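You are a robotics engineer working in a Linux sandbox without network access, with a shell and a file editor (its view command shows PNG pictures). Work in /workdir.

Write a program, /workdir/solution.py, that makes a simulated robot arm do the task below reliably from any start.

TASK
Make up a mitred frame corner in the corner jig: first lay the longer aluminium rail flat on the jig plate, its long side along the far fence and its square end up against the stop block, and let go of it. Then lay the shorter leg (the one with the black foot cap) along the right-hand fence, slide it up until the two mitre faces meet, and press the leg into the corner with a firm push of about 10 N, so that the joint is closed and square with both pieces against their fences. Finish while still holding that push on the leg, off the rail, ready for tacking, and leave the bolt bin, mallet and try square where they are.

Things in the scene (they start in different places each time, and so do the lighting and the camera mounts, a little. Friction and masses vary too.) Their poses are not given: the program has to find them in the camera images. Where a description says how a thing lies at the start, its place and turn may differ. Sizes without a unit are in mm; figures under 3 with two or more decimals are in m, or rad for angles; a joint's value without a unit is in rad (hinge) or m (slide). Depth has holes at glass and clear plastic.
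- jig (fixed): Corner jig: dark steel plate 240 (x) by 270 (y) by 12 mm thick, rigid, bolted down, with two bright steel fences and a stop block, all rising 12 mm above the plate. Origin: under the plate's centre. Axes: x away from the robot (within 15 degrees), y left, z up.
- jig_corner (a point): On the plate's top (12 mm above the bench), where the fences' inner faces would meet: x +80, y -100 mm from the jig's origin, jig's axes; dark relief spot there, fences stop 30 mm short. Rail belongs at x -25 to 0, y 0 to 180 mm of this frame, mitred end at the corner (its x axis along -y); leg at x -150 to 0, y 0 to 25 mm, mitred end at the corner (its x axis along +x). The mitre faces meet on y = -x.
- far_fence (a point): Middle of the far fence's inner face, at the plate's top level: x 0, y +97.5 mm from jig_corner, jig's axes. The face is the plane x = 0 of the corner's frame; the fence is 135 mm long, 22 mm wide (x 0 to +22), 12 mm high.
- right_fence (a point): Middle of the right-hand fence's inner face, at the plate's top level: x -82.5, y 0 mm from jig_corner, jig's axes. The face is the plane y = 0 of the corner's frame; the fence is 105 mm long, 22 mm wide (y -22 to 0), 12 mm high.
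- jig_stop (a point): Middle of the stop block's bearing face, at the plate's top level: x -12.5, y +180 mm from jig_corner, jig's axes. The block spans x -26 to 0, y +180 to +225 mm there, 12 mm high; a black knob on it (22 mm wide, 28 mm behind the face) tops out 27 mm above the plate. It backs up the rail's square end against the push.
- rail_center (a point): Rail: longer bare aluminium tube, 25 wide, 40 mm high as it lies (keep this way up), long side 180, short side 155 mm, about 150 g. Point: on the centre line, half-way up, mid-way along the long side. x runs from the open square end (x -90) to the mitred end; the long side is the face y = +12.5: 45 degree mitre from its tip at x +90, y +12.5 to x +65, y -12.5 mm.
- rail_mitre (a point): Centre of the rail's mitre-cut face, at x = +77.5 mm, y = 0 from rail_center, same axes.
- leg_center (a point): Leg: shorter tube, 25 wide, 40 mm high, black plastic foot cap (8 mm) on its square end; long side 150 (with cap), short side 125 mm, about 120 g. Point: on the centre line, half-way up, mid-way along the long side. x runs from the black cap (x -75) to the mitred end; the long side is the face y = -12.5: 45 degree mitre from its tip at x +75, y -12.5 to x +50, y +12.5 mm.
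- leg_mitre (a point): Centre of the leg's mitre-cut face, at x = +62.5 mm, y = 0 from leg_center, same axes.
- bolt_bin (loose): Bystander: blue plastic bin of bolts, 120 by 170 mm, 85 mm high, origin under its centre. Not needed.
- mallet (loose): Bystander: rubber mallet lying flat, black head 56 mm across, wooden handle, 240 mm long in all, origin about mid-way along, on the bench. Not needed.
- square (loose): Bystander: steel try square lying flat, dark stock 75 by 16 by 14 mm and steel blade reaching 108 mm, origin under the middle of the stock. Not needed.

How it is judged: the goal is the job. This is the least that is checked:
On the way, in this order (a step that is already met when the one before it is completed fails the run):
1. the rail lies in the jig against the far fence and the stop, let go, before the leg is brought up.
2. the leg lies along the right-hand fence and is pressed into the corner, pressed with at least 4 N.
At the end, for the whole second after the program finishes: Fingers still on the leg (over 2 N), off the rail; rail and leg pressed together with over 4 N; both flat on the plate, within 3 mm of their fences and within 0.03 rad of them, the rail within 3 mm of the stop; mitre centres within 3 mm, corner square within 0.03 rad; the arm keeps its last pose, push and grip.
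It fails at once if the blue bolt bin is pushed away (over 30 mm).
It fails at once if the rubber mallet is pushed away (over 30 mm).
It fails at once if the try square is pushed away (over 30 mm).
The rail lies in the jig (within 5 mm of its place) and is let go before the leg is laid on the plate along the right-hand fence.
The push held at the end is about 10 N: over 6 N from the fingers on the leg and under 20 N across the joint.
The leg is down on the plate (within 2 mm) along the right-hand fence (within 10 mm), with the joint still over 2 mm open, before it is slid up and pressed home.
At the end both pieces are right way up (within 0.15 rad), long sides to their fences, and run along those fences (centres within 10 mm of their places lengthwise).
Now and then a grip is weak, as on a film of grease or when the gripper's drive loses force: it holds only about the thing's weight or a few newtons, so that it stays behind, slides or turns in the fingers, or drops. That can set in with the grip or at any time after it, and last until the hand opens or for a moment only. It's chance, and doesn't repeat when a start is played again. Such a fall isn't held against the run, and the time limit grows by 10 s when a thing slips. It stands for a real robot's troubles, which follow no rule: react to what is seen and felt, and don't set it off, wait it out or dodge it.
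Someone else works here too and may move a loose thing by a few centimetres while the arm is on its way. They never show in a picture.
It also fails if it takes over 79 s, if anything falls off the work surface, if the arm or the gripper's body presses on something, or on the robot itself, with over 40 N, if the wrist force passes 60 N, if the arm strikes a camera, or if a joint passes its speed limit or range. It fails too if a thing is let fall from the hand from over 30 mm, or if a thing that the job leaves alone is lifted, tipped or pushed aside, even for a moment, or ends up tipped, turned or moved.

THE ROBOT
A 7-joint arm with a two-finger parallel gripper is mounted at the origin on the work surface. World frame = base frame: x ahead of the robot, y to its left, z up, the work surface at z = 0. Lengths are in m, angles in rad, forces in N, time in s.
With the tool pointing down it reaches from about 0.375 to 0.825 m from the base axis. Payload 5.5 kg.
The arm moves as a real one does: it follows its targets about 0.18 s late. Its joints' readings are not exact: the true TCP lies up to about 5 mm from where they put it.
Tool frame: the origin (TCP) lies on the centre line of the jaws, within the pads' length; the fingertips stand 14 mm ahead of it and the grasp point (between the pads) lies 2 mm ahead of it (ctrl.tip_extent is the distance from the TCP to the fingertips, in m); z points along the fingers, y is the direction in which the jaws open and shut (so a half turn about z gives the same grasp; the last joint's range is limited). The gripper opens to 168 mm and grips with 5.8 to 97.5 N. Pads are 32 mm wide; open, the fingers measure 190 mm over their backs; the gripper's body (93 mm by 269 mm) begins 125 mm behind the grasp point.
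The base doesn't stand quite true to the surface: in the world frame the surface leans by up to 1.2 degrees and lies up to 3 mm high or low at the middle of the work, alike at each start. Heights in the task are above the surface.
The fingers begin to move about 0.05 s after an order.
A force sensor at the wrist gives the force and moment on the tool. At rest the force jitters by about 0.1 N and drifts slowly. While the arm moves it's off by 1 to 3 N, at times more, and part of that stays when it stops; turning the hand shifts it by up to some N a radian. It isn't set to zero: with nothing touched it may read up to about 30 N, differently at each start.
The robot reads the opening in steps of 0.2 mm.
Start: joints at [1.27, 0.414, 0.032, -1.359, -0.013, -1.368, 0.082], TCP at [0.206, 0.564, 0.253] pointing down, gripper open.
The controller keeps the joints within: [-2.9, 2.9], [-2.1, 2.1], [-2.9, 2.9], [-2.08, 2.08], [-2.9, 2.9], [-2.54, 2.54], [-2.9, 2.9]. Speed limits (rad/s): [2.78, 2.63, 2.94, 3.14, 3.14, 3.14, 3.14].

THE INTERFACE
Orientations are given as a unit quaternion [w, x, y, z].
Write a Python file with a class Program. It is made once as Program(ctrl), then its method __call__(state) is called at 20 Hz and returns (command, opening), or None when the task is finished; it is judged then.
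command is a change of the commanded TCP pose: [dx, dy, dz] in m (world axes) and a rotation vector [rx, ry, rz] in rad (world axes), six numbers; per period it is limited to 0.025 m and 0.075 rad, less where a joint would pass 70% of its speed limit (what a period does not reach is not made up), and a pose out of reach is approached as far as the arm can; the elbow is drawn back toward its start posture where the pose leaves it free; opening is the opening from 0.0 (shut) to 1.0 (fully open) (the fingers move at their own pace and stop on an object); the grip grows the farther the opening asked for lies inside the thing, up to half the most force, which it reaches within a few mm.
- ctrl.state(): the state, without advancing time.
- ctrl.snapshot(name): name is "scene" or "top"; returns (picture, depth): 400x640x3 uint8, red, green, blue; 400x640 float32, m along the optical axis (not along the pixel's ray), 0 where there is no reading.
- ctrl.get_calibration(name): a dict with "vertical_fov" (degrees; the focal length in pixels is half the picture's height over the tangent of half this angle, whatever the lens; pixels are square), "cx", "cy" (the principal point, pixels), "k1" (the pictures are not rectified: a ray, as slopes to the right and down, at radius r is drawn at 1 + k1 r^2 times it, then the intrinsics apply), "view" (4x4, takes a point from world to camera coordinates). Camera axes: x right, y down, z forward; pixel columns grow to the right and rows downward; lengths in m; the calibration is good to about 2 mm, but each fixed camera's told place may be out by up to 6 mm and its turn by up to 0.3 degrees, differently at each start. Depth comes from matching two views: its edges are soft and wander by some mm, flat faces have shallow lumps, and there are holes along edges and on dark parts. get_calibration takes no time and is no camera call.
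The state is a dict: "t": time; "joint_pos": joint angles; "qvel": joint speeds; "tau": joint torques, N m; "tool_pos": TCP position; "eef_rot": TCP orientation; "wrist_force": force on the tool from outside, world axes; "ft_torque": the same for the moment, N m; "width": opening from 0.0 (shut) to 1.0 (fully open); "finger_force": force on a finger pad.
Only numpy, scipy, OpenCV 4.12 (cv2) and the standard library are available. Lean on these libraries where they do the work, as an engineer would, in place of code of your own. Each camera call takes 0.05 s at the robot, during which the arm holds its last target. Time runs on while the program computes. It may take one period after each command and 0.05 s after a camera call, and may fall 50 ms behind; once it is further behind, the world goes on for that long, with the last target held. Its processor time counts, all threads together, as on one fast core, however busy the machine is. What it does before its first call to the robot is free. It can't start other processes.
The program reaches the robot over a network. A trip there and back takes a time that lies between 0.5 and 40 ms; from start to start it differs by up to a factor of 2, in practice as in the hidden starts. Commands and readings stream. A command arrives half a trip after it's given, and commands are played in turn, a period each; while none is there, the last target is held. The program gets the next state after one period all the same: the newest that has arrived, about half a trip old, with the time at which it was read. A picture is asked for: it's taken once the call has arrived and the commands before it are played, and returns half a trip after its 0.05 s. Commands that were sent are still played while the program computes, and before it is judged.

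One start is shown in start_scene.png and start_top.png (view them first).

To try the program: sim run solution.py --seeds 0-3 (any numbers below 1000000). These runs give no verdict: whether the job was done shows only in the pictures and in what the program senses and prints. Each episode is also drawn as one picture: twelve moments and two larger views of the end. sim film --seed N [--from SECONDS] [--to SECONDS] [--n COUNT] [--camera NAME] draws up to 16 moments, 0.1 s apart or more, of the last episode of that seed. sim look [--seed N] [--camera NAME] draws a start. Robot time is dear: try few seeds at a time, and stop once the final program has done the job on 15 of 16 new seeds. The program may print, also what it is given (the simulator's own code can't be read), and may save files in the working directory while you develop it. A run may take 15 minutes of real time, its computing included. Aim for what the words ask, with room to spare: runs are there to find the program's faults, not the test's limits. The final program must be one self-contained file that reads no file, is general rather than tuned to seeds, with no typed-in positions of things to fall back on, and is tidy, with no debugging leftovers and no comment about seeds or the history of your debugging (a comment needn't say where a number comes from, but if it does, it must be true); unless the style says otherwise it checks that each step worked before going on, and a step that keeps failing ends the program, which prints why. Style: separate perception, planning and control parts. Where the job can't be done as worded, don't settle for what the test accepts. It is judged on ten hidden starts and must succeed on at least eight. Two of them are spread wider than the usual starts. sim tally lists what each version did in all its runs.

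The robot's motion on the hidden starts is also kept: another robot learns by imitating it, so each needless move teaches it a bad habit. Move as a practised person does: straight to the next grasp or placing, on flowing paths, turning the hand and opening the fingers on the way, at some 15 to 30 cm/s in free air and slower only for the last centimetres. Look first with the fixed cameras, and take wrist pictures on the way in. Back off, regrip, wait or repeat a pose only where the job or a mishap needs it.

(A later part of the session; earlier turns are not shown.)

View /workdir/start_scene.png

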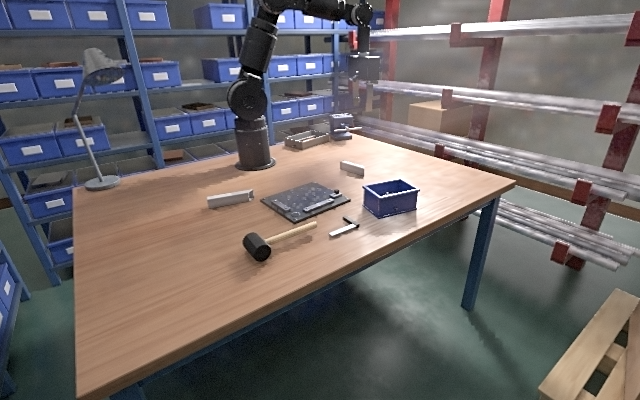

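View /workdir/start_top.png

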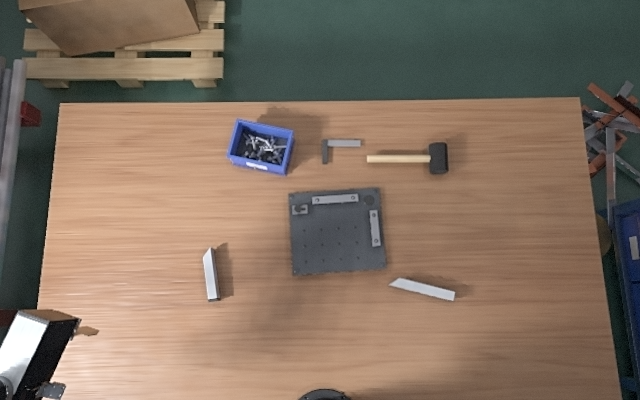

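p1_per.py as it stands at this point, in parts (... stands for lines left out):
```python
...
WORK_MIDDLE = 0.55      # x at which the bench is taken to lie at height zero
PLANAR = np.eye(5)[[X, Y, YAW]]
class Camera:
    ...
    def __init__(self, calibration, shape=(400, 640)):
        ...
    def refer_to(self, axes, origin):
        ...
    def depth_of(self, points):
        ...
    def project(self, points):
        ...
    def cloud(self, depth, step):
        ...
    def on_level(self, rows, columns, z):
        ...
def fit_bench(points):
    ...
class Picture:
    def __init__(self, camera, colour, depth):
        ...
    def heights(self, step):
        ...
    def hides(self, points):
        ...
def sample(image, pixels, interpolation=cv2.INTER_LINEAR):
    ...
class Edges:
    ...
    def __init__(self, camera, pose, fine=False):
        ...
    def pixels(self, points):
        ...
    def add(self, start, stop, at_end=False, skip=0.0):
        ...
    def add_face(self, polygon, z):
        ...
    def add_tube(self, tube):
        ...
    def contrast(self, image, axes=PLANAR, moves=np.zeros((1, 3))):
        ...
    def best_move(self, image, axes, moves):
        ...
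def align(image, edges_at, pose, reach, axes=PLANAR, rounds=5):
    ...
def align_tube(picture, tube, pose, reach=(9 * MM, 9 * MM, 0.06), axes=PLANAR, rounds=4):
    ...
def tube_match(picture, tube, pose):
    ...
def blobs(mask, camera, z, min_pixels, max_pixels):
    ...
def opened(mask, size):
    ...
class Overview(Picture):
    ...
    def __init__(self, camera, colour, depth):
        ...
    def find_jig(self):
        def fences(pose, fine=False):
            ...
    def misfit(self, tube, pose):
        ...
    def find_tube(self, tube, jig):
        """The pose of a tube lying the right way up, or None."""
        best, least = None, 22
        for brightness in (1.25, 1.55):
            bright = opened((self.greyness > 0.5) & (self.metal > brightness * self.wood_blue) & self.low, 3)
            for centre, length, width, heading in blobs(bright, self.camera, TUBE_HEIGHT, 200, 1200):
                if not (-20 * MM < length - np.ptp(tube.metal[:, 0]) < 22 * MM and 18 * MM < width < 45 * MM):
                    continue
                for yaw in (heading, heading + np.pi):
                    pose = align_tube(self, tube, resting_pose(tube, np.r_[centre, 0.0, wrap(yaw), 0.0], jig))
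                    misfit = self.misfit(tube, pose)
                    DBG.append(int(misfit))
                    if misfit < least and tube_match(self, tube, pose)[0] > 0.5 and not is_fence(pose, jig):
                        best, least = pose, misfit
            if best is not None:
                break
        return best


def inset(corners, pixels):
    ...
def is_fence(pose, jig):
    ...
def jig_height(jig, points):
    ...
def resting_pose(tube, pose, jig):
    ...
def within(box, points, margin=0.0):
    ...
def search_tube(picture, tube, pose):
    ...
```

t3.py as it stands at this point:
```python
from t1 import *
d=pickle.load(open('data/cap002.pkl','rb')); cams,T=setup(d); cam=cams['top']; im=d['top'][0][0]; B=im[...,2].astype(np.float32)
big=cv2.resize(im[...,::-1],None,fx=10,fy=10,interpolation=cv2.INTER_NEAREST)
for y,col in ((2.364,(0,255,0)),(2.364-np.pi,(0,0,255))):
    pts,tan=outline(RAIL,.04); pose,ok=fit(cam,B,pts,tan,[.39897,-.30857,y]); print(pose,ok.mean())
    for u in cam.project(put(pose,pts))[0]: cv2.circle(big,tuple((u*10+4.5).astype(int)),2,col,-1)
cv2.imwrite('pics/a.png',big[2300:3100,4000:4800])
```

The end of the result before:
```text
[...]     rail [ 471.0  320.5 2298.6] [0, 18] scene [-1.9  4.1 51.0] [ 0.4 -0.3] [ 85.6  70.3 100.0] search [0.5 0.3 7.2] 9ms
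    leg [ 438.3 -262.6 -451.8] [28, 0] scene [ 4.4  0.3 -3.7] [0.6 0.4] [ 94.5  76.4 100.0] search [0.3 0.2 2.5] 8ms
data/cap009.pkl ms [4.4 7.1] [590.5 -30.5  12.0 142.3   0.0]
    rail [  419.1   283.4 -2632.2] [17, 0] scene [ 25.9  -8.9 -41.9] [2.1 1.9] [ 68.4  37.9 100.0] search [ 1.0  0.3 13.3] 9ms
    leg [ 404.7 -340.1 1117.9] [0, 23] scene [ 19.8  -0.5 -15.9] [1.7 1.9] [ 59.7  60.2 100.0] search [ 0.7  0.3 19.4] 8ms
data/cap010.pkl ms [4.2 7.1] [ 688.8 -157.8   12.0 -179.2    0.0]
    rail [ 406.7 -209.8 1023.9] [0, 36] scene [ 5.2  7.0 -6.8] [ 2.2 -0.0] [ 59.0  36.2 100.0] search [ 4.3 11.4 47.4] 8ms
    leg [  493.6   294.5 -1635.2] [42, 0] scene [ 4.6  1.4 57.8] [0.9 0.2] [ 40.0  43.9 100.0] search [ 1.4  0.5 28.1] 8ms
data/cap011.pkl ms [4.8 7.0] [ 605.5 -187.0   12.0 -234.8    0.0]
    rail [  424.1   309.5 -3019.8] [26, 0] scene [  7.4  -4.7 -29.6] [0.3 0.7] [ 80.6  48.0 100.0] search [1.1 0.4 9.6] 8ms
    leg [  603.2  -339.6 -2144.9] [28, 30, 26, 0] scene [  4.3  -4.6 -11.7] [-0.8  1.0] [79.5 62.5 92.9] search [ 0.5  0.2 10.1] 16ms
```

```bash
cd /workdir; sed -i '/DBG.append/d; s/best, least = None, 22/best, least = None, 10/; s/for brightness in (1.25, 1.55):/for brightness in (1.5, 1.25, 1.75):/' p1_per.py
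cat >> p1_per.py <<'E'
class Eyes:
    """Both cameras, and what they have shown of the bench, the jig and the tubes."""

    def __init__(self, ctrl):
        self.ctrl = ctrl
        self.top, self.scene = (Camera(ctrl.get_calibration(name)) for name in ("top", "scene"))
        self.bench_axes, self.bench_origin = np.eye(3), np.zeros(3)
        self.jig, self.clutter = None, None
        self.poses = {}         # where each tube that is not in the hand lies
        self.scene_bias = {}    # the scene camera's fit of a tube less the top camera's

    def survey(self):
        """Measure the bench's lean and find everything, with the arm still out of the way."""
        top, scene = self.ctrl.snapshot("top"), self.ctrl.snapshot("scene")
        slope_x, slope_y, _ = np.mean([fit_bench(self.top.cloud(top[1], 4)),
                                       fit_bench(self.scene.cloud(scene[1], 4))], 0)
        self.bench_axes = Rotation.from_rotvec([slope_y, -slope_x, 0.0]).as_matrix()
        self.bench_origin = np.array([0.0, 0.0, -slope_x * WORK_MIDDLE])
        for camera in (self.top, self.scene):
            camera.refer_to(self.bench_axes, self.bench_origin)

        view = Overview(self.top, *top)
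        for retries_left in (3, 2, 1, 0):
            self.jig = view.find_jig() if self.jig is None else self.jig
            if self.jig is not None and all([tube in self.poses or self.find(view, tube) for tube in (RAIL, LEG)]):
                break
            if not retries_left:
                raise GiveUp("the jig and both tubes could not all be found")
            view = self.overview()
        self.clutter = self.other_things(view)
        self.register(Picture(self.scene, *scene))

    def overview(self):
        return Overview(self.top, *self.ctrl.snapshot("top"))

    def side_view(self):
        return Picture(self.scene, *self.ctrl.snapshot("scene"))

    def find(self, view, tube):
        pose = view.find_tube(tube, self.jig)
        if pose is not None:
            self.poses[tube] = pose
        return pose is not None

    def other_things(self, view):
        """Points on whatever stands on the bench besides the jig and the tubes."""
        points = view.points.copy()
        points[..., 2] = cv2.medianBlur(np.nan_to_num(points[..., 2]).astype(np.float32), 3)
        points = points[(points[..., 2] > 15 * MM) & (points[..., 2] < 0.11) & np.isfinite(points[..., 0])]
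        known = within(PLATE, local(self.jig, points), 8 * MM) & (points[:, 2] < 0.055)
        for tube, pose in self.poses.items():
            known |= within(tube.footprint, local(pose, points), 14 * MM)
        return points[~known]

    def register(self, picture):
        """Shift the scene camera's picture to agree with the top camera on the tubes."""
        fits = {tube: search_tube(picture, tube, pose) for tube, pose in self.poses.items()}
        shifts = {tube: self.scene.project(fit[:3]) - self.scene.project(self.poses[tube][:3])
                  for tube, fit in fits.items() if is_plain(picture, tube, fit)}
        shifts = {tube: shift for tube, shift in shifts.items() if abs(shift).max() < 5}
        if shifts:
            self.scene.centre = self.scene.centre + np.mean(list(shifts.values()), 0)
        for tube in shifts:
            self.scene_bias[tube] = align_tube(picture, tube, self.poses[tube]) - self.poses[tube]

    def glance(self, tube):
        """Check a lying tube from the side. Returns whether it has moved, or None if it is not seen."""
        picture, bias = self.side_view(), self.scene_bias.get(tube, np.zeros(5))
        expected = self.poses[tube] + bias
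        fit = search_tube(picture, tube, expected)
        if not is_plain(picture, tube, fit):
            return None
        axis = np.array([[-0.5, 0, 0], [0.5, 0, 0]]) * tube.length
        shift = self.scene.project(place(fit, axis)) - self.scene.project(place(expected, axis))
        moved = abs(shift).max() > (0.9 if tube in self.scene_bias else 2.5)
        if moved:
            self.poses[tube] = resting_pose(tube, fit - bias, self.jig)
        return moved

    def see_held(self, tube, expected):
        """A held tube's shift along itself, rise and pitch from where it is expected, or None."""
        picture = self.side_view()
        axes = np.array([[np.cos(expected[YAW]), np.sin(expected[YAW]), 0, 0, 0], np.eye(5)[Z], np.eye(5)[PITCH]])
        moves = np.array(list(product(np.arange(-48, 49, 6) * MM, np.arange(-18, 7, 3) * MM)))
        fits = [Edges(self.scene, expected + pitch * axes[2]).add_tube(tube).best_move(picture.metal, axes[:2], moves)
                for pitch in np.linspace(-0.3, 0.3, 11)]
        fit = align_tube(picture, tube, max(fits, key=lambda fit: fit[1])[0], (6 * MM, 3 * MM, 0.05), axes)
        return axes @ (fit - expected) if is_plain(picture, tube, fit, 0.25) else None


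def is_plain(picture, tube, pose, contrast=0.3):
    """Whether a tube plainly shows at this pose."""
    sides, ends, unhidden = tube_match(picture, tube, pose)
    return sides > contrast and sides + ends > 2 * contrast and unhidden > 0.4


E
cat > p2_plan.py <<'E'
# ----------------------------------------------------------------------------
# Planning
# ----------------------------------------------------------------------------

MAX_OPENING, FINGER_THICKNESS, PAD_WIDTH, TIP_EXTENT = 168 * MM, 11 * MM, 32 * MM, 14 * MM
TIP_HEIGHT = 21 * MM        # fingertips above a tube's underside: clear of the fences
TRAVEL_SPEED, VERTICAL_SPEED, TURN_SPEED = 0.28, 0.16, 1.3
INNER_REACH = 0.40


@dataclass
class Grip:
    """How the hand sits on a tube."""
    along: float
    turn: float                 # 0 or a half turn
    height: float = TIP_HEIGHT + TIP_EXTENT
    tilt: float = 0.0           # the tube's pitch in the fingers

    def hand(self, tube_pose):
        """The hand's pose for a tube's, its yaw within a half turn of the arm's bearing."""
        position = place(tube_pose, [self.along, 0.0, self.height])
        yaw = bearing(position) + wrap(tube_pose[YAW] + self.turn - bearing(position))
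        return np.r_[position, yaw, np.cos(self.turn) * (tube_pose[PITCH] - self.tilt)]

    def tube(self, hand_pose):
        pose = np.r_[hand_pose[:3], hand_pose[YAW] - self.turn, np.cos(self.turn) * hand_pose[PITCH] + self.tilt]
        pose[:3] = place(pose, [-self.along, 0.0, -self.height])
        return pose


def bearing(position):
    return np.arctan2(position[Y], position[X])


def travel_time(start, goal):
    turn = goal[YAW] - start[YAW]
    wrist_turn = turn - (bearing(goal) - bearing(start))
    return max(np.linalg.norm(goal[:2] - start[:2]) / TRAVEL_SPEED,
               np.hypot(turn, goal[PITCH] - start[PITCH]) / TURN_SPEED, abs(wrist_turn) / 1.7)


def choose_grip(tube, pose, jig, hand):
    """Of the two ways round, the grip that is quickest and keeps the wrist off its limit."""
    def cost(grip):
        pick, seat = grip.hand(pose), grip.hand(tube.seat_pose(jig))
        strain = [max(abs(at[YAW] - bearing(at)) - 2.6, 0.0) for at in (pick, seat)]
        return (travel_time(hand, pick) + travel_time(pick, seat) + 0.2 * abs(pick[YAW] - hand[YAW])
                + 4 * strain[0] + 12 * strain[1])

    return min((Grip(tube.balance, turn) for turn in (0.0, np.pi)), key=cost)


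def fill(box, spacing=8 * MM):
    """Points covering a box."""
    x, y = (np.linspace(a, b, int((b - a) / spacing) + 2) for a, b in zip(box.min(0), box.max(0)))
    return at_height(np.array(list(product(x, y))), 0.0)


def finger_footprint(opening):
    return rectangle(-1, 1, -1, 1) / MM * [PAD_WIDTH / 2, opening / 2 + FINGER_THICKNESS]


class Terrain:
    """A height map of what stands on the bench, each thing widened by a margin."""
    CELL, ORIGIN, SHAPE = 5 * MM, np.array([-0.1, -0.9]), (240, 360)

    def __init__(self, jig, tubes, clutter, margin, clutter_margin):
        parts = [(jig, PLATE, 0.0), (jig, FAR_FENCE, FENCE_HEIGHT), (jig, RIGHT_FENCE, FENCE_HEIGHT),
                 (jig, STOP_BLOCK, FENCE_HEIGHT), (jig, KNOB, KNOB_HEIGHT)]
        parts += [(pose, tube.footprint, TUBE_HEIGHT) for tube, pose in tubes.items()]
        known, other = np.zeros((2, *self.SHAPE), np.float32)
        for pose, polygon, height in sorted(parts, key=lambda part: part[0][Z] + part[2]):
            corners = place(pose, at_height(polygon, height))
            cv2.fillConvexPoly(known, np.c_[self.cells(corners)[::-1]].astype(np.int32), float(corners[:, 2].max()))
        np.maximum.at(other, self.cells(clutter), clutter[:, 2].astype(np.float32))
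        self.heights = np.maximum(self.widened(known, margin), self.widened(other, clutter_margin))

    def widened(self, heights, margin):
        size = 2 * round(margin / self.CELL) + 1
        return cv2.dilate(heights, cv2.getStructuringElement(cv2.MORPH_ELLIPSE, (size, size)))

    def cells(self, points):
        index = np.clip(np.round((points[:, :2] - self.ORIGIN) / self.CELL), 0, np.array(self.SHAPE) - 1)
        return tuple(index.astype(int).T)

    def under(self, pose, points):
        return self.heights[self.cells(place(pose, points))].max()


def choose_opening(hand, terrain):
    """The widest useful opening at which the fingers come down clear of the tube's neighbours."""
    for opening in np.array([84, 72, 60]) * MM:
        if terrain.under(hand, fill(finger_footprint(opening))) < hand[Z] - TIP_EXTENT - 5 * MM:
            return opening
    return 50 * MM


def progress(duration, ramp=9):
    """Shares of a move done at each period: steady for about `duration`, eased in and out."""
    speed = np.convolve(np.ones(max(int(np.ceil(duration / PERIOD)), 1)), np.hanning(ramp + 2)[1:-1])
    return np.cumsum(speed) / speed.sum()


def straight_path(start, goal, speed=VERTICAL_SPEED, ramp=7):
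    duration = max(np.linalg.norm(goal[:3] - start[:3]) / speed, np.linalg.norm(goal[3:] - start[3:]) / 0.6)
    return start + progress(duration, ramp)[:, None] * (goal - start)


def arched_path(start, goal, terrain, footprint, hang):
    """Rise, cross and descend in one flowing move, overlapped as far as the terrain allows.

    `footprint` is the outline of what is carried, in the hand's frame, and
    `hang` the height the TCP must keep above the terrain under it.
    """
    share = np.r_[0.0, progress(travel_time(start, goal))]
    level = start + share[:, None] * (goal - start)
    radius = np.linalg.norm(level[:, :2], axis=1)
    bow = np.sin(np.pi * share)
    shortfall = (min(INNER_REACH, radius[0], radius[-1]) - radius) / np.maximum(bow, 0.3)
    level[:, :2] *= (1 + max(shortfall.max(), 0.0) * bow / radius)[:, None]

    points = fill(footprint)
    sweep = np.linalg.norm(goal[:2] - start[:2]) + np.abs(footprint).max() * abs(goal[YAW] - start[YAW])
    need = np.array([terrain.under(pose, points) for pose in level]) + hang
    need = np.minimum.reduce([need, start[Z] + 3 * sweep * share, goal[Z] + 3 * sweep * (1 - share)]) - 2 * MM
    top = max(need.max() + 4 * MM, start[Z], goal[Z])

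    def heights(near_z, needed):
        """The climb away from one end, begun as few periods ahead of the crossing as will clear."""
        climb = near_z + (top - near_z) * np.r_[0.0, progress((top - near_z) / VERTICAL_SPEED, 7)]
        z = np.r_[climb, np.full(len(needed), top)]
        lead = next(k for k in range(len(climb)) if (z[k:k + len(needed)] >= needed).all())
        return z, lead

    (rise, lead), (fall, lag) = heights(start[Z], need), heights(goal[Z], need[::-1])
    count = max(lead + len(level) + lag, np.argmax(rise > top - 1e-6) + np.argmax(fall > top - 1e-6) + 1)
    path = level[np.clip(np.arange(count) - lead, 0, len(level) - 1)]
    rise, fall = (np.r_[z, np.full(count, top)][:count] for z in (rise, fall))
    path[:, Z] = rise + fall[::-1] - top
    return path[1:]


E
cat > p3_ctl.py <<'E'
# ----------------------------------------------------------------------------
# Control. Motions are generators that yield one command per period.
# ----------------------------------------------------------------------------

GRIP_OPENING = 20 * MM      # far enough inside a tube for a firm grip
RELEASE_OPENING = 52 * MM


class Arm:
    """Turns poses in the bench frame into commands, and the state into bench-frame readings."""

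    def __init__(self, eyes, state):
        self.axes, self.origin = eyes.bench_axes, eyes.bench_origin
        self.state = state
        self.opening = state["width"] * MAX_OPENING
        self.target = np.zeros(5)
        self.target = self.pose
        self.sent_orientation = Rotation.from_quat(state["eef_rot"], scalar_first=True)
        self.recent_targets = deque([self.target.copy()], maxlen=10)
        self.recent_forces = deque([self.raw_force], maxlen=6)
        self.force_zero = self.raw_force

    def update(self, state):
        self.state = state
        self.recent_forces.append(self.raw_force)

    @property
    def pose(self):
        pointing = self.axes.T @ Rotation.from_quat(self.state["eef_rot"], scalar_first=True).as_matrix()[:, 0]
        yaw = self.target[YAW] + wrap(np.arctan2(pointing[1], pointing[0]) - self.target[YAW])
        return np.r_[(self.state["tool_pos"] - self.origin) @ self.axes, yaw, -np.arcsin(pointing[2])]

    @property
    def raw_force(self):
        return self.state["wrist_force"] @ self.axes

    @property
    def force(self):
        return self.raw_force - self.force_zero

    @property
    def width(self):
        return self.state["width"] * MAX_OPENING

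    def zero_force(self):
        self.force_zero = np.median(self.recent_forces, 0)

    def orientation(self, pose):
        return Rotation.from_matrix(self.axes @ rotation(pose) @ np.diag([1.0, -1.0, -1.0]))

    def command(self, pose):
        orientation = self.orientation(pose)
        change = np.r_[self.axes @ (pose[:3] - self.target[:3]), (orientation * self.sent_orientation.inv()).as_rotvec()]
        self.target, self.sent_orientation = np.array(pose), orientation
        self.recent_targets.append(self.target)
        return change, float(self.opening / MAX_OPENING)

    def hold(self, periods):
        for _ in range(periods):
            yield self.command(self.target)

    def follow(self, path, holding=False, max_force=14.0):
        """Follow a path in free air, watching for a knock and for losing what is held."""
        for pose in path:
            if holding:
                self.check_grip()
            if np.linalg.norm(self.raw_force - np.median(self.recent_forces, 0)) > max_force:
                yield from self.recoil()
                raise Mishap("the hand knocked into something")
            yield self.command(pose)

    def recoil(self):
        """Take the target back to where the arm was before it met something."""
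        back = self.recent_targets[max(len(self.recent_targets) - 7, 0)]
        for pose in np.linspace(self.target, back, 4)[1:]:
            yield self.command(pose)
        yield from self.hold(5)

    def check_grip(self):
        if self.width < TUBE_WIDTH - 2.5 * MM:
            raise Mishap("the tube slipped out of the fingers")

    def make_up(self, holding=False):
        """Make up any part of a finished move that the joints' limits cut short."""
        def short():
            error = abs(self.pose - self.target)
            return error[:2].max() > 6 * MM or error[YAW] > 0.012

        for _ in range(3):
            for _ in range(8):
                if not short():
                    return
                yield from self.hold(1)
            goal = self.target
            self.target = self.pose
            self.sent_orientation = Rotation.from_quat(self.state["eef_rot"], scalar_first=True)
            yield from self.follow(straight_path(self.target, goal), holding)
        raise Mishap("the arm cannot reach its goal")

    def close(self):
        self.opening = GRIP_OPENING
        for _ in range(20):
            yield from self.hold(1)
            if self.width < TUBE_WIDTH + 1.5 * MM and self.state["finger_force"] > 0.5:
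                return
            self.check_grip()
        raise Mishap("the fingers did not close on the tube's sides")

    def release(self):
        self.opening = RELEASE_OPENING
        for _ in range(12):
            if self.width > TUBE_WIDTH + 4 * MM:
                return
            yield from self.hold(1)


class Feeler:
    """Advances along one direction until the tube bears on something, then keeps a set force.

    The arm lags its target by several periods, so force errors are corrected
    from the target of that time rather than from the newest one.
    """

    def __init__(self, direction, speed, force, stiffness, reach, touch=2.0):
        self.direction, self.force, self.stiffness = np.asarray(direction, float), force, stiffness
        self.top_speed, self.reach, self.touch = speed, reach, touch
        self.speed, self.travel, self.felt = speed, 0.0, 0.0
        self.history = deque([0.0] * 5, maxlen=5)
        self.bearing = 0        # periods in contact without a break

    def advance(self, force):
        self.felt = -force @ self.direction
        if self.felt > self.touch:
            lagged = (self.history[0] + self.history[1]) / 2
            wanted = lagged + np.clip((self.force - self.felt) / self.stiffness, -3 * MM, 1.5 * MM)
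            self.travel += 0.6 * (wanted - self.travel)
            self.speed = 0.0
            self.bearing += 1
        else:
            self.speed = min(self.speed + 0.08 * self.top_speed, self.top_speed)
            self.travel = min(self.travel + self.speed * PERIOD, self.reach)
            self.bearing = 0
        self.history.append(self.travel)
        return self.travel * self.direction

    @property
    def spent(self):
        return self.history[0] >= self.reach - 0.1 * MM


def feel(arm, base, feelers):
    """One period of compliant motion about a base pose."""
    arm.check_grip()
    force = arm.force
    return arm.command(base + np.r_[sum(feeler.advance(force) for feeler in feelers), 0.0, 0.0])


E
cat > p4_job.py <<'E'
# ----------------------------------------------------------------------------
# The job
# ----------------------------------------------------------------------------

CLEARANCE = 14 * MM             # kept under a carried tube
SIDE_STIFFNESS, DOWN_STIFFNESS = 6e3, 16e3      # N/m, of the arm at the tube
HEEL_PITCH = 0.085              # the rail comes in square end first, its mitre above the right-hand fence
PUSH = 10.0
DOWN = np.array([0.0, 0.0, -1.0])


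class Job:
    def __init__(self, ctrl):
        self.eyes = Eyes(ctrl)
        self.arm = None
        self.grip = None

    def run(self, state):
        self.eyes.survey()
        self.arm = Arm(self.eyes, state)
        yield from self.pick(RAIL)
        yield from self.seat_rail()
        yield from self.pick(LEG)
        yield from self.lay_leg()

    def terrain(self, margin=12 * MM, clutter_margin=35 * MM, without=None):
        tubes = {tube: pose for tube, pose in self.eyes.poses.items() if tube is not without}
        return Terrain(self.eyes.jig, tubes, self.eyes.clutter, margin, clutter_margin)

    def reach_path(self, tube):
        arm = self.arm
        goal = self.grip.hand(self.eyes.poses[tube])
        opening = choose_opening(goal, self.terrain(8 * MM, 8 * MM, without=tube))
        return arched_path(arm.target, goal, self.terrain(), finger_footprint(opening), TIP_EXTENT + 25 * MM), opening

    def pick(self, tube):
        arm, eyes = self.arm, self.eyes
        self.grip = choose_grip(tube, eyes.poses[tube], eyes.jig, arm.target)
        path, opening = self.reach_path(tube)
        above = np.flatnonzero(path[:, Z] > path[-1, Z] + TUBE_HEIGHT - TIP_HEIGHT + 12 * MM)[-1] + 1
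        yield from arm.follow(path[:10])
        arm.opening = opening
        yield from arm.follow(path[10:above])
        moved = eyes.glance(tube)
        if moved:
            path, arm.opening = self.reach_path(tube)
            above = 0
        yield from arm.follow(path[above:])
        yield from arm.close()
        del eyes.poses[tube]

    def carry(self, tube, pose):
        """Carry the tube to a pose above the jig, and see there how it sits in the fingers."""
        arm, grip = self.arm, self.grip
        footprint = tube.footprint + [-grip.along * np.cos(grip.turn), 0.0]
        path = arched_path(arm.target, grip.hand(pose), self.terrain(), footprint, grip.height + CLEARANCE)
        yield from arm.follow(path, holding=True)
        yield from arm.hold(1)
        seen = self.eyes.see_held(tube, grip.tube(arm.target))
        return seen

    def seat_rail(self):
        arm, grip, jig = self.arm, self.grip, self.eyes.jig
        to_fence, to_stop, _ = rotation(jig).T
        seat = RAIL.seat_pose(jig)

        def heel_down(height, pitch=HEEL_PITCH):
            pose = seat - np.r_[13 * MM * to_fence + 14 * MM * to_stop, 0.0, pitch]
            pose[Z] += height + RAIL.length / 2 * np.sin(pitch)
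            return pose

        seen = yield from self.carry(RAIL, heel_down(FENCE_HEIGHT + 10 * MM))
        if seen is not None:
            grip.along -= seen[0]
        yield from arm.make_up(holding=True)
        base = grip.hand(heel_down(5 * MM))
        yield from arm.follow(straight_path(arm.target, base, 0.04), holding=True)
        arm.zero_force()
        fence = Feeler(to_fence, 0.014, 3.5, SIDE_STIFFNESS, 32 * MM)
        stop = Feeler(to_stop, 0.014, 3.5, SIDE_STIFFNESS, 36 * MM)
        while not all(feeler.bearing >= 3 or feeler.spent for feeler in (fence, stop)):
            yield feel(arm, base, (fence, stop))
        for base in straight_path(base, grip.hand(heel_down(2.5 * MM, 0.0)), 0.03):
            yield feel(arm, base, (fence, stop))
        plate = Feeler(DOWN, 0.005, 5.0, DOWN_STIFFNESS, 9 * MM, touch=3.5)
        while not (plate.bearing >= 3 or plate.spent):
            yield feel(arm, base, (fence, stop, plate))
        yield from arm.release()
        self.eyes.poses[RAIL] = seat

    def lay_leg(self):
        arm, grip, jig = self.arm, self.grip, self.eyes.jig
        to_corner, from_fence, _ = rotation(jig).T
        seat = LEG.seat_pose(jig)

        def landing(height):
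            return seat + np.r_[14 * MM * from_fence - 28 * MM * to_corner - height * DOWN, 0.0, 0.0]

        seen = yield from self.carry(LEG, landing(FENCE_HEIGHT + 8 * MM))
        yield from arm.make_up(holding=True)
        base = grip.hand(landing(3 * MM))
        yield from arm.follow(straight_path(arm.target, base, 0.04), holding=True)
        arm.zero_force()
        plate = Feeler(DOWN, 0.005, 2.5, DOWN_STIFFNESS, 10 * MM, touch=1.2)
        fence = Feeler(-from_fence, 0.014, 3.0, SIDE_STIFFNESS, 32 * MM)
        while not all(feeler.bearing >= 2 or feeler.spent for feeler in (plate, fence)):
            yield feel(arm, base, (plate, fence))
        push = Feeler(to_corner, 0.016, PUSH, SIDE_STIFFNESS, 46 * MM, touch=4.0)
        steady = 0
        while steady < 14 and not push.spent and push.bearing < 100:
            yield feel(arm, base, (plate, fence, push))
            steady = steady + 1 if abs(push.felt - PUSH) < 1.2 else 0


class Program:
    def __init__(self, ctrl):
        self.job = Job(ctrl)
        self.steps = None

    def __call__(self, state):
        if self.steps is None:
            self.steps = self.job.run(state)
        else:
            self.job.arm.update(state)
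        try:
            return next(self.steps, None)
        except GiveUp as reason:
            print(f"Stopped: {reason}.")
            return None
E
cat > dev_tail.py <<'E'

# ---- development wrapper ----
import pickle, os, traceback, time
np.set_printoptions(precision=1,suppress=True,linewidth=200,floatmode='fixed')
_P=Program
class _C:
    def __init__(s,c): s.c=c; s.pics=[]; s.cal={}
    def snapshot(s,n):
        a=s.c.snapshot(n); s.pics.append((n,s.c.state(),a[0],a[1].astype(np.float16))); return a
    def get_calibration(s,n): s.cal[n]=s.c.get_calibration(n); return s.cal[n]
    def __getattr__(s,k): return getattr(s.c,k)
def _spy(name):
    f=getattr(Eyes,name)
    def g(s,*a):
        before=s.poses.get(a[0]) if name!='find' else None
        r=f(s,*a); tb=[x for x in a if isinstance(x,Tube)][0]
        extra=(s.poses[tb]-before)*1e3 if name=='glance' and r else ''
        if name=='find' and r: extra=(s.poses[tb]*1e3,'vs seat',local(tb.seat_pose(s.jig),s.poses[tb][:3])*1e3,round(wrap(s.poses[tb][YAW]-tb.seat_pose(s.jig)[YAW]),3))
        print('%.2f'%s.ctrl.state()['t'],name,tb.name,r*1e3 if isinstance(r,np.ndarray) else r,*extra)
        _EV.append((len(s.ctrl.pics)-1,name,tb.name,[np.copy(x) for x in a if isinstance(x,np.ndarray)],r,before,s.poses.get(tb)))
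        return r
    setattr(Eyes,name,g)
_EV=[]
for _n in ('glance','see_held','find'): _spy(_n)
FAULT=None
class Program(_P):
    def __init__(s,ctrl):
        s.c=_C(ctrl); super().__init__(s.c); s.log=[]; s.after=None; s.mem={}
    def tag(s):
        g=s.steps; names=[]
        while g is not None and getattr(g,'gi_frame',None) is not None:
            names.append('%s:%d'%(g.gi_code.co_name,g.gi_frame.f_lineno)); g=g.gi_yieldfrom
        return names
    def __call__(s,st):
        a=s.job.arm; r=None
        if s.after is None:
            try: r=super().__call__(st)
            except Exception: traceback.print_exc()
            a=s.job.arm
            if r is None: s.after=0; print('END %.2f'%st['t'])
            elif FAULT: r=FAULT(s,st,r)
        if s.after is not None and a is not None and s.after<24:
            s.after+=1; a.update(st); r=a.command(a.target)
        if r is None:
            e=s.job.eyes
            if a is not None:
                R=rotation(e.jig); F=np.array([l['F'] for l in s.log[-24:]])@R
                print('after end: F min',F.min(0),'max',F.max(0),'ff',st['finger_force'])
            s.c.snapshot('scene')
            name='/workdir/data/run_%d_%d.pkl'%(int(time.time()*10)%10**7,os.getpid()); print(name)
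            pickle.dump(dict(log=s.log,pics=s.c.pics[:30],cal=s.c.cal,jig=e.jig,ev=_EV,axes=e.bench_axes,origin=e.bench_origin,centre=e.scene.centre),open(name,'wb'))
            return None
        s.log.append(dict(t=st['t'],tag=s.tag(),target=a.target.copy(),pose=a.pose,F=a.force,M=st['ft_torque'],w=a.width,ff=st['finger_force'],q=st['joint_pos']))
        return r
E
cat > build.sh <<'E'
cat p0_head.py p1_per.py p2_plan.py p3_ctl.py p4_job.py > solution.py; cat solution.py dev_tail.py $1 > dev.py
E
cat > pl.py <<'E'
import pickle,sys,numpy as np,re
e=pickle.load(open(sys.argv[1],'rb')); t0,t1=map(float,sys.argv[2:4]); step=int(sys.argv[4]) if len(sys.argv)>4 else 1
j=e['jig']; c,s=np.cos(j[3]),np.sin(j[3]); R=np.array([[c,-s,0],[s,c,0],[0,0,1]])
f=lambda v:' '.join('%.1f'%x for x in v)
for l in [l for l in e['log'] if t0<=l['t']<=t1][::step]:
    print('%.2f'%l['t'],'/'.join(x for x in l['tag'][-2:]),'|',f((l['target'][:3]-j[:3])@R*1e3),'|',f((l['pose'][:3]-l['target'][:3])@R*1e3),'|F',f(l['F']@R),'| %.2f %.2f w%.1f %.0f'%(l['target'][3],l['pose'][3]-l['target'][3],l['w']*1e3,l['ff']))
E
cat > plot.py <<'E'
import pickle,sys,numpy as np,cv2
rows=[]
for fn in sys.argv[1:]:
    e=pickle.load(open(fn,'rb')); L=e['log']; j=e['jig']; c,s=np.cos(j[3]),np.sin(j[3]); R=np.array([[c,-s,0],[s,c,0],[0,0,1]])
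    t=np.array([l['t'] for l in L]); P=np.array([l['pose'] for l in L]); F=np.array([l['F'] for l in L])@R
    v=np.linalg.norm(np.gradient(P[:,:3],t,axis=0),axis=1); sc=1780/max(t[-1],25)
    im=np.full((330,1800,3),255,np.uint8)
    def line(y,col,y0,k): cv2.polylines(im,[np.c_[10+t*sc,y0-y*k].astype(np.int32)],False,col,1,cv2.LINE_AA)
    for k in range(int(t[-1])+1): cv2.line(im,(int(10+k*sc),0),(int(10+k*sc),330),(230,)*3); cv2.putText(im,str(k),(int(10+k*sc),325),0,.35,(0,0,0))
    for f in (-10,0,10,20): line(0*t+f,(200,)*3,240,4)
    line(0*t,(200,)*3,140,1); line(v,(0,0,0),140,400); line(P[:,2],(0,140,255),140,500); line(np.array([l['w'] for l in L]),(200,0,200),140,500)
    for k,col in enumerate(((0,0,255),(0,160,0),(255,0,0))): line(F[:,k],col,240,4)
    cv2.putText(im,fn,(10,12),0,.45,(0,0,0)); rows.append(im)
cv2.imwrite('pics/plot.png',np.vstack(rows))
E
sh build.sh; sim run dev.py --seeds 0-1
```

```text
seed 0: ran (29.95 s, 0.09 s of it while the program computed)
  peaks (forces smoothed over 0.04 s; joint_speed as a share of its limit): {'wrist_N': 46.17, 'joint_speed': 0.48}
  printed:
    0.15 find rail True [ 453.6 -387.5    0.0 1443.2    0.0] vs seat [320.5 -86.6 -12.0] -3.025
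    0.15 find leg True [523.8 317.2   0.0  81.2   0.0] vs seat [-126.6  457.7  -12.0] 0.326
    4.12 glance rail False
    8.05 see_held rail [-3.1  1.6 28.3]
    14.18 glance leg False
    17.46 see_held leg [ 35.6   6.2 335.0]
    END 27.36
    after end: F min [-11.9   3.0   3.9] max [-11.5   3.6   4.3] ff 48.7241005897522
    /workdir/data/run_2144258_7835.pkl
seed 1: ran (26.32 s, 0.08 s of it while the program computed)
  peaks (forces smoothed over 0.04 s; joint_speed as a share of its limit): {'wrist_N': 31.49, 'joint_speed': 0.47}
  printed:
    0.12 find rail True [ 480.3 -437.6    0.0  584.2    0.0] vs seat [ 480.0 -299.1  -12.0] 1.93
    0.12 find leg True [342.7 342.0   0.0 -75.0   0.0] vs seat [-196.7  388.2  -12.0] -0.3
    4.28 glance rail False
    7.65 see_held rail [-11.8   9.2  13.3]
    14.67 glance leg False
    17.78 see_held leg [ 21.4  11.2 -32.8]
    END 23.73
    after end: F min [-10.2   3.3   4.4] max [-9.4  3.7  5.1] ff 48.7489253282547
    /workdir/data/run_2144238_7836.pkl
seed 0 drawn, picture: /workdir/pics/film_17_0.png
seed 1 drawn, picture: /workdir/pics/film_17_1.png
2 run
```

```bash
cd /workdir; python3 plot.py data/run_*; cat > vev.py <<'E'
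exec(open('solution.py').read())
import pickle,sys
rows=[]
for fn in sys.argv[1:]:
    e=pickle.load(open(fn,'rb')); cam=Camera(e['cal']['scene']); cam.refer_to(e['axes'],e['origin']); cam.centre=e['centre']; row=[]
    for k,name,tn,args,r,before,after in e['ev']:
        if name=='find' or k>=len(e['pics']): continue
        tb=RAIL if tn=='rail' else LEG; im=e['pics'][k][2]
        if name=='glance': ps=[before,after]
        else:
            p=args[0]; ps=[p]+([] if r is None else [p+[r[0]*np.cos(p[3]),r[0]*np.sin(p[3]),r[1],0,r[2]]])
        c=np.round(cam.project(ps[0][:3]+[0,0,.02])).astype(int); o=c-[37,25]
        a=cv2.resize(im[o[1]:o[1]+50,o[0]:o[0]+75,::-1],None,fx=6,fy=6,interpolation=cv2.INTER_CUBIC)
        for p,col in zip(ps,((0,0,255),(0,255,0))):
            for z in (0,.04):
                for u in cam.project(place(p,at_height(tb.metal,z))): cv2.circle(a,tuple(((u-o)*6+2.5).astype(int).tolist()),2,col,-1)
        cv2.putText(a,name+' '+tn+' '+fn[9:],(5,15),0,.45,(0,255,255)); row.append(a)
    rows+=row
rows+=[rows[0]*0]*(-len(rows)%4)
cv2.imwrite('pics/a.png',np.vstack([np.hstack(rows[i:i+4]) for i in range(0,len(rows),4)]))
E
python3 vev.py data/run_*
```

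View /workdir/pics/plot.png

View /workdir/pics/a.png

View /workdir/pics/film_17_0.png

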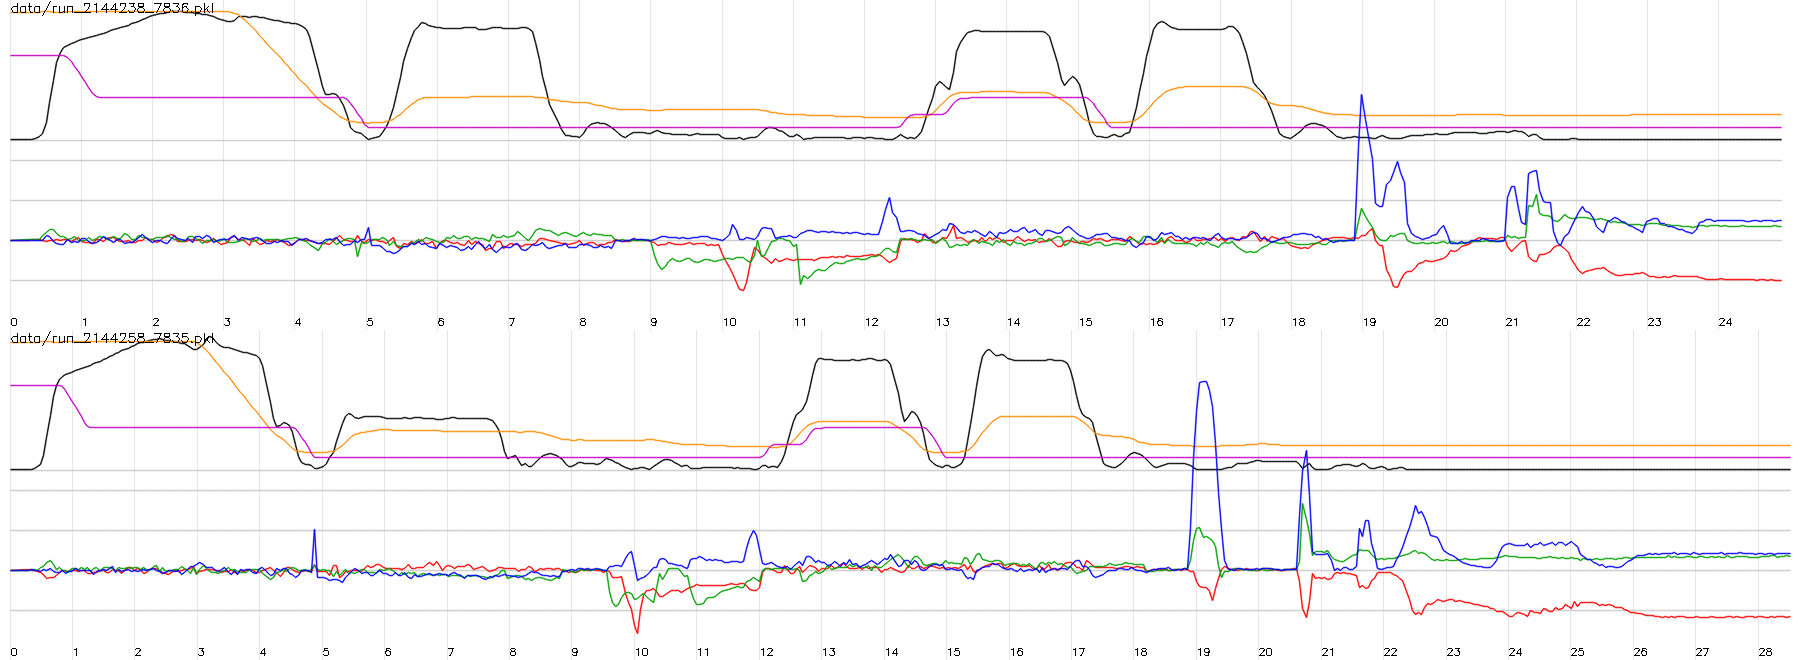

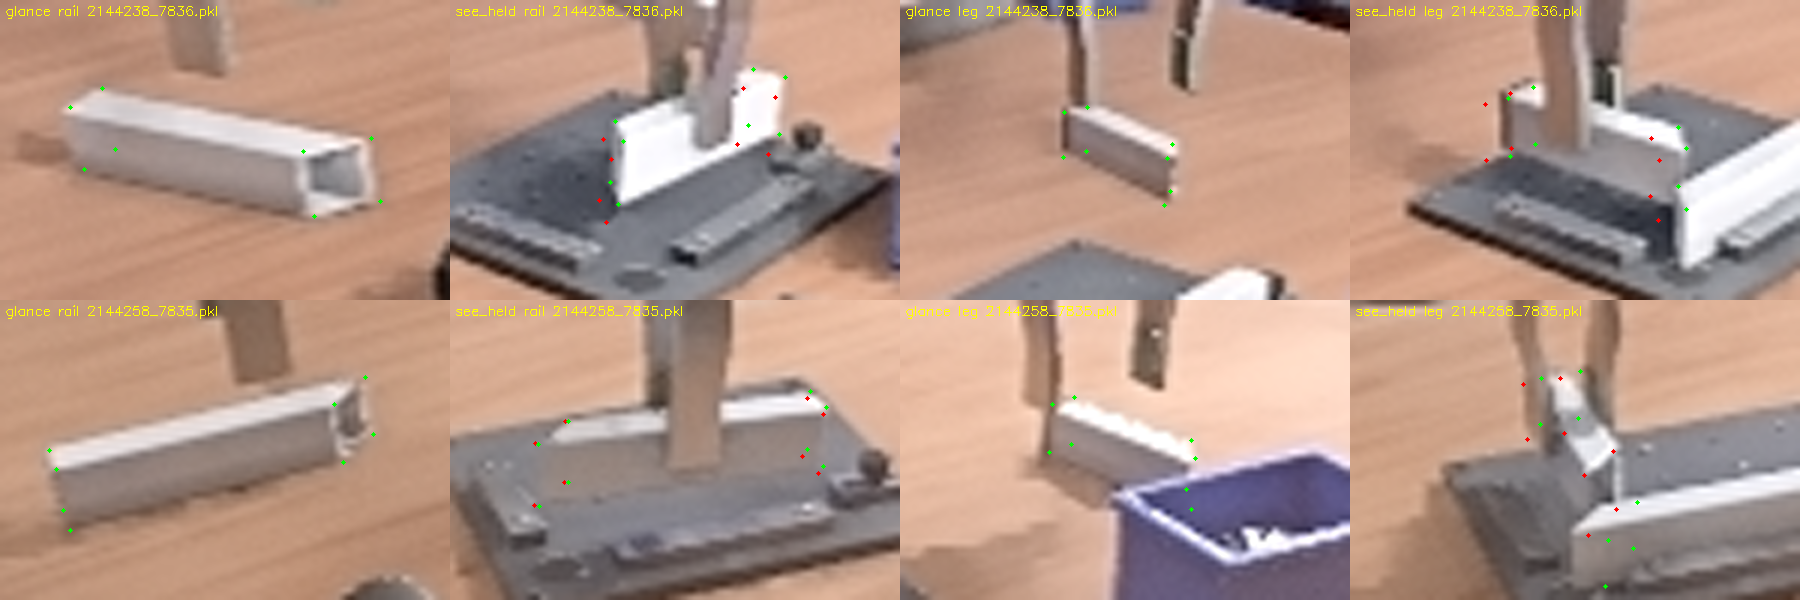

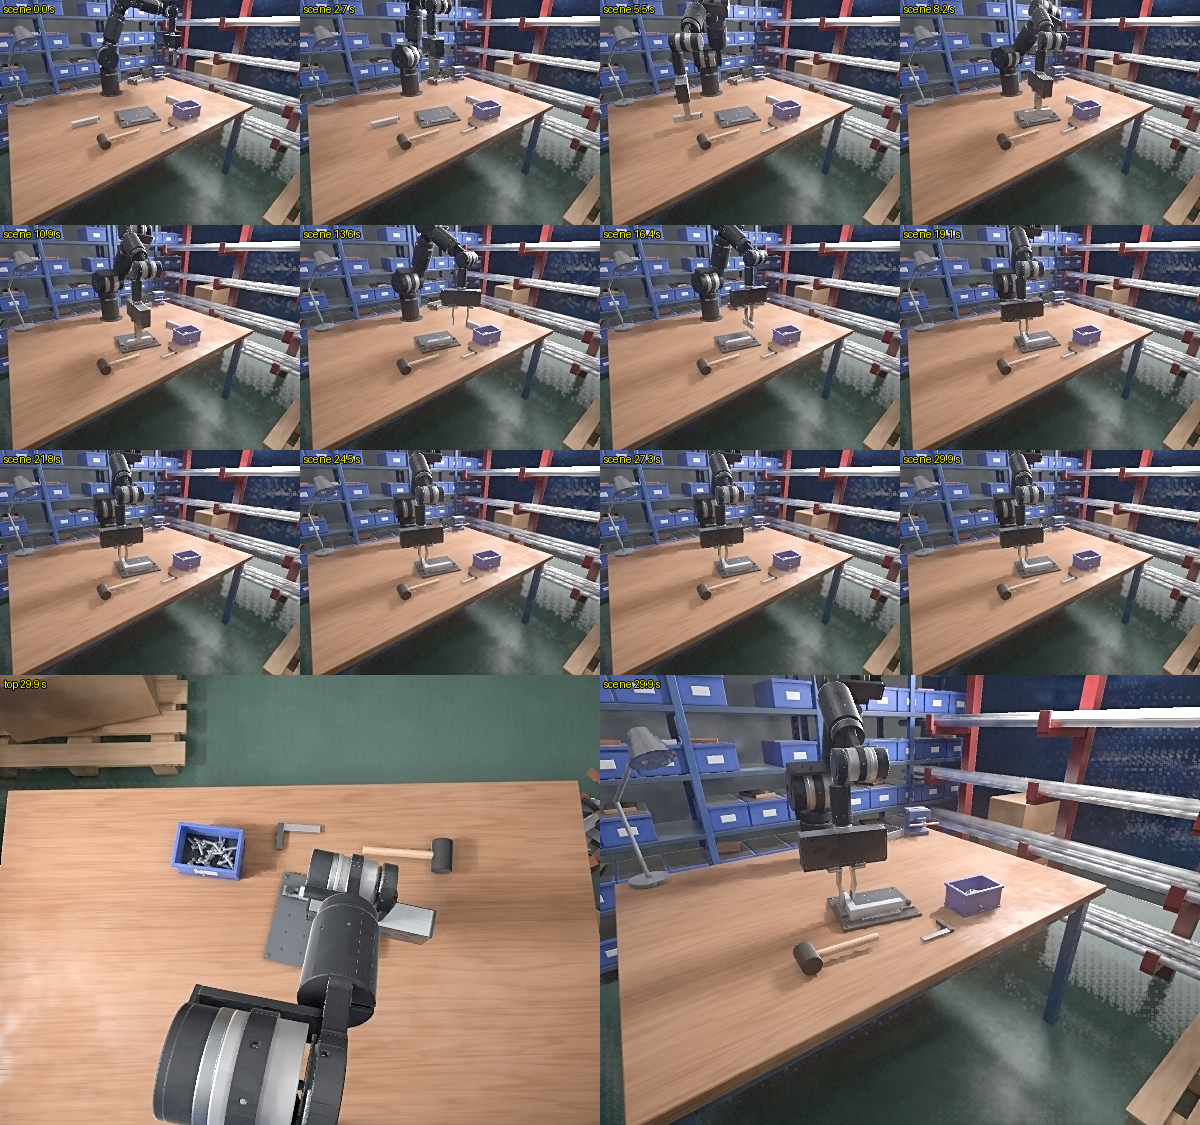

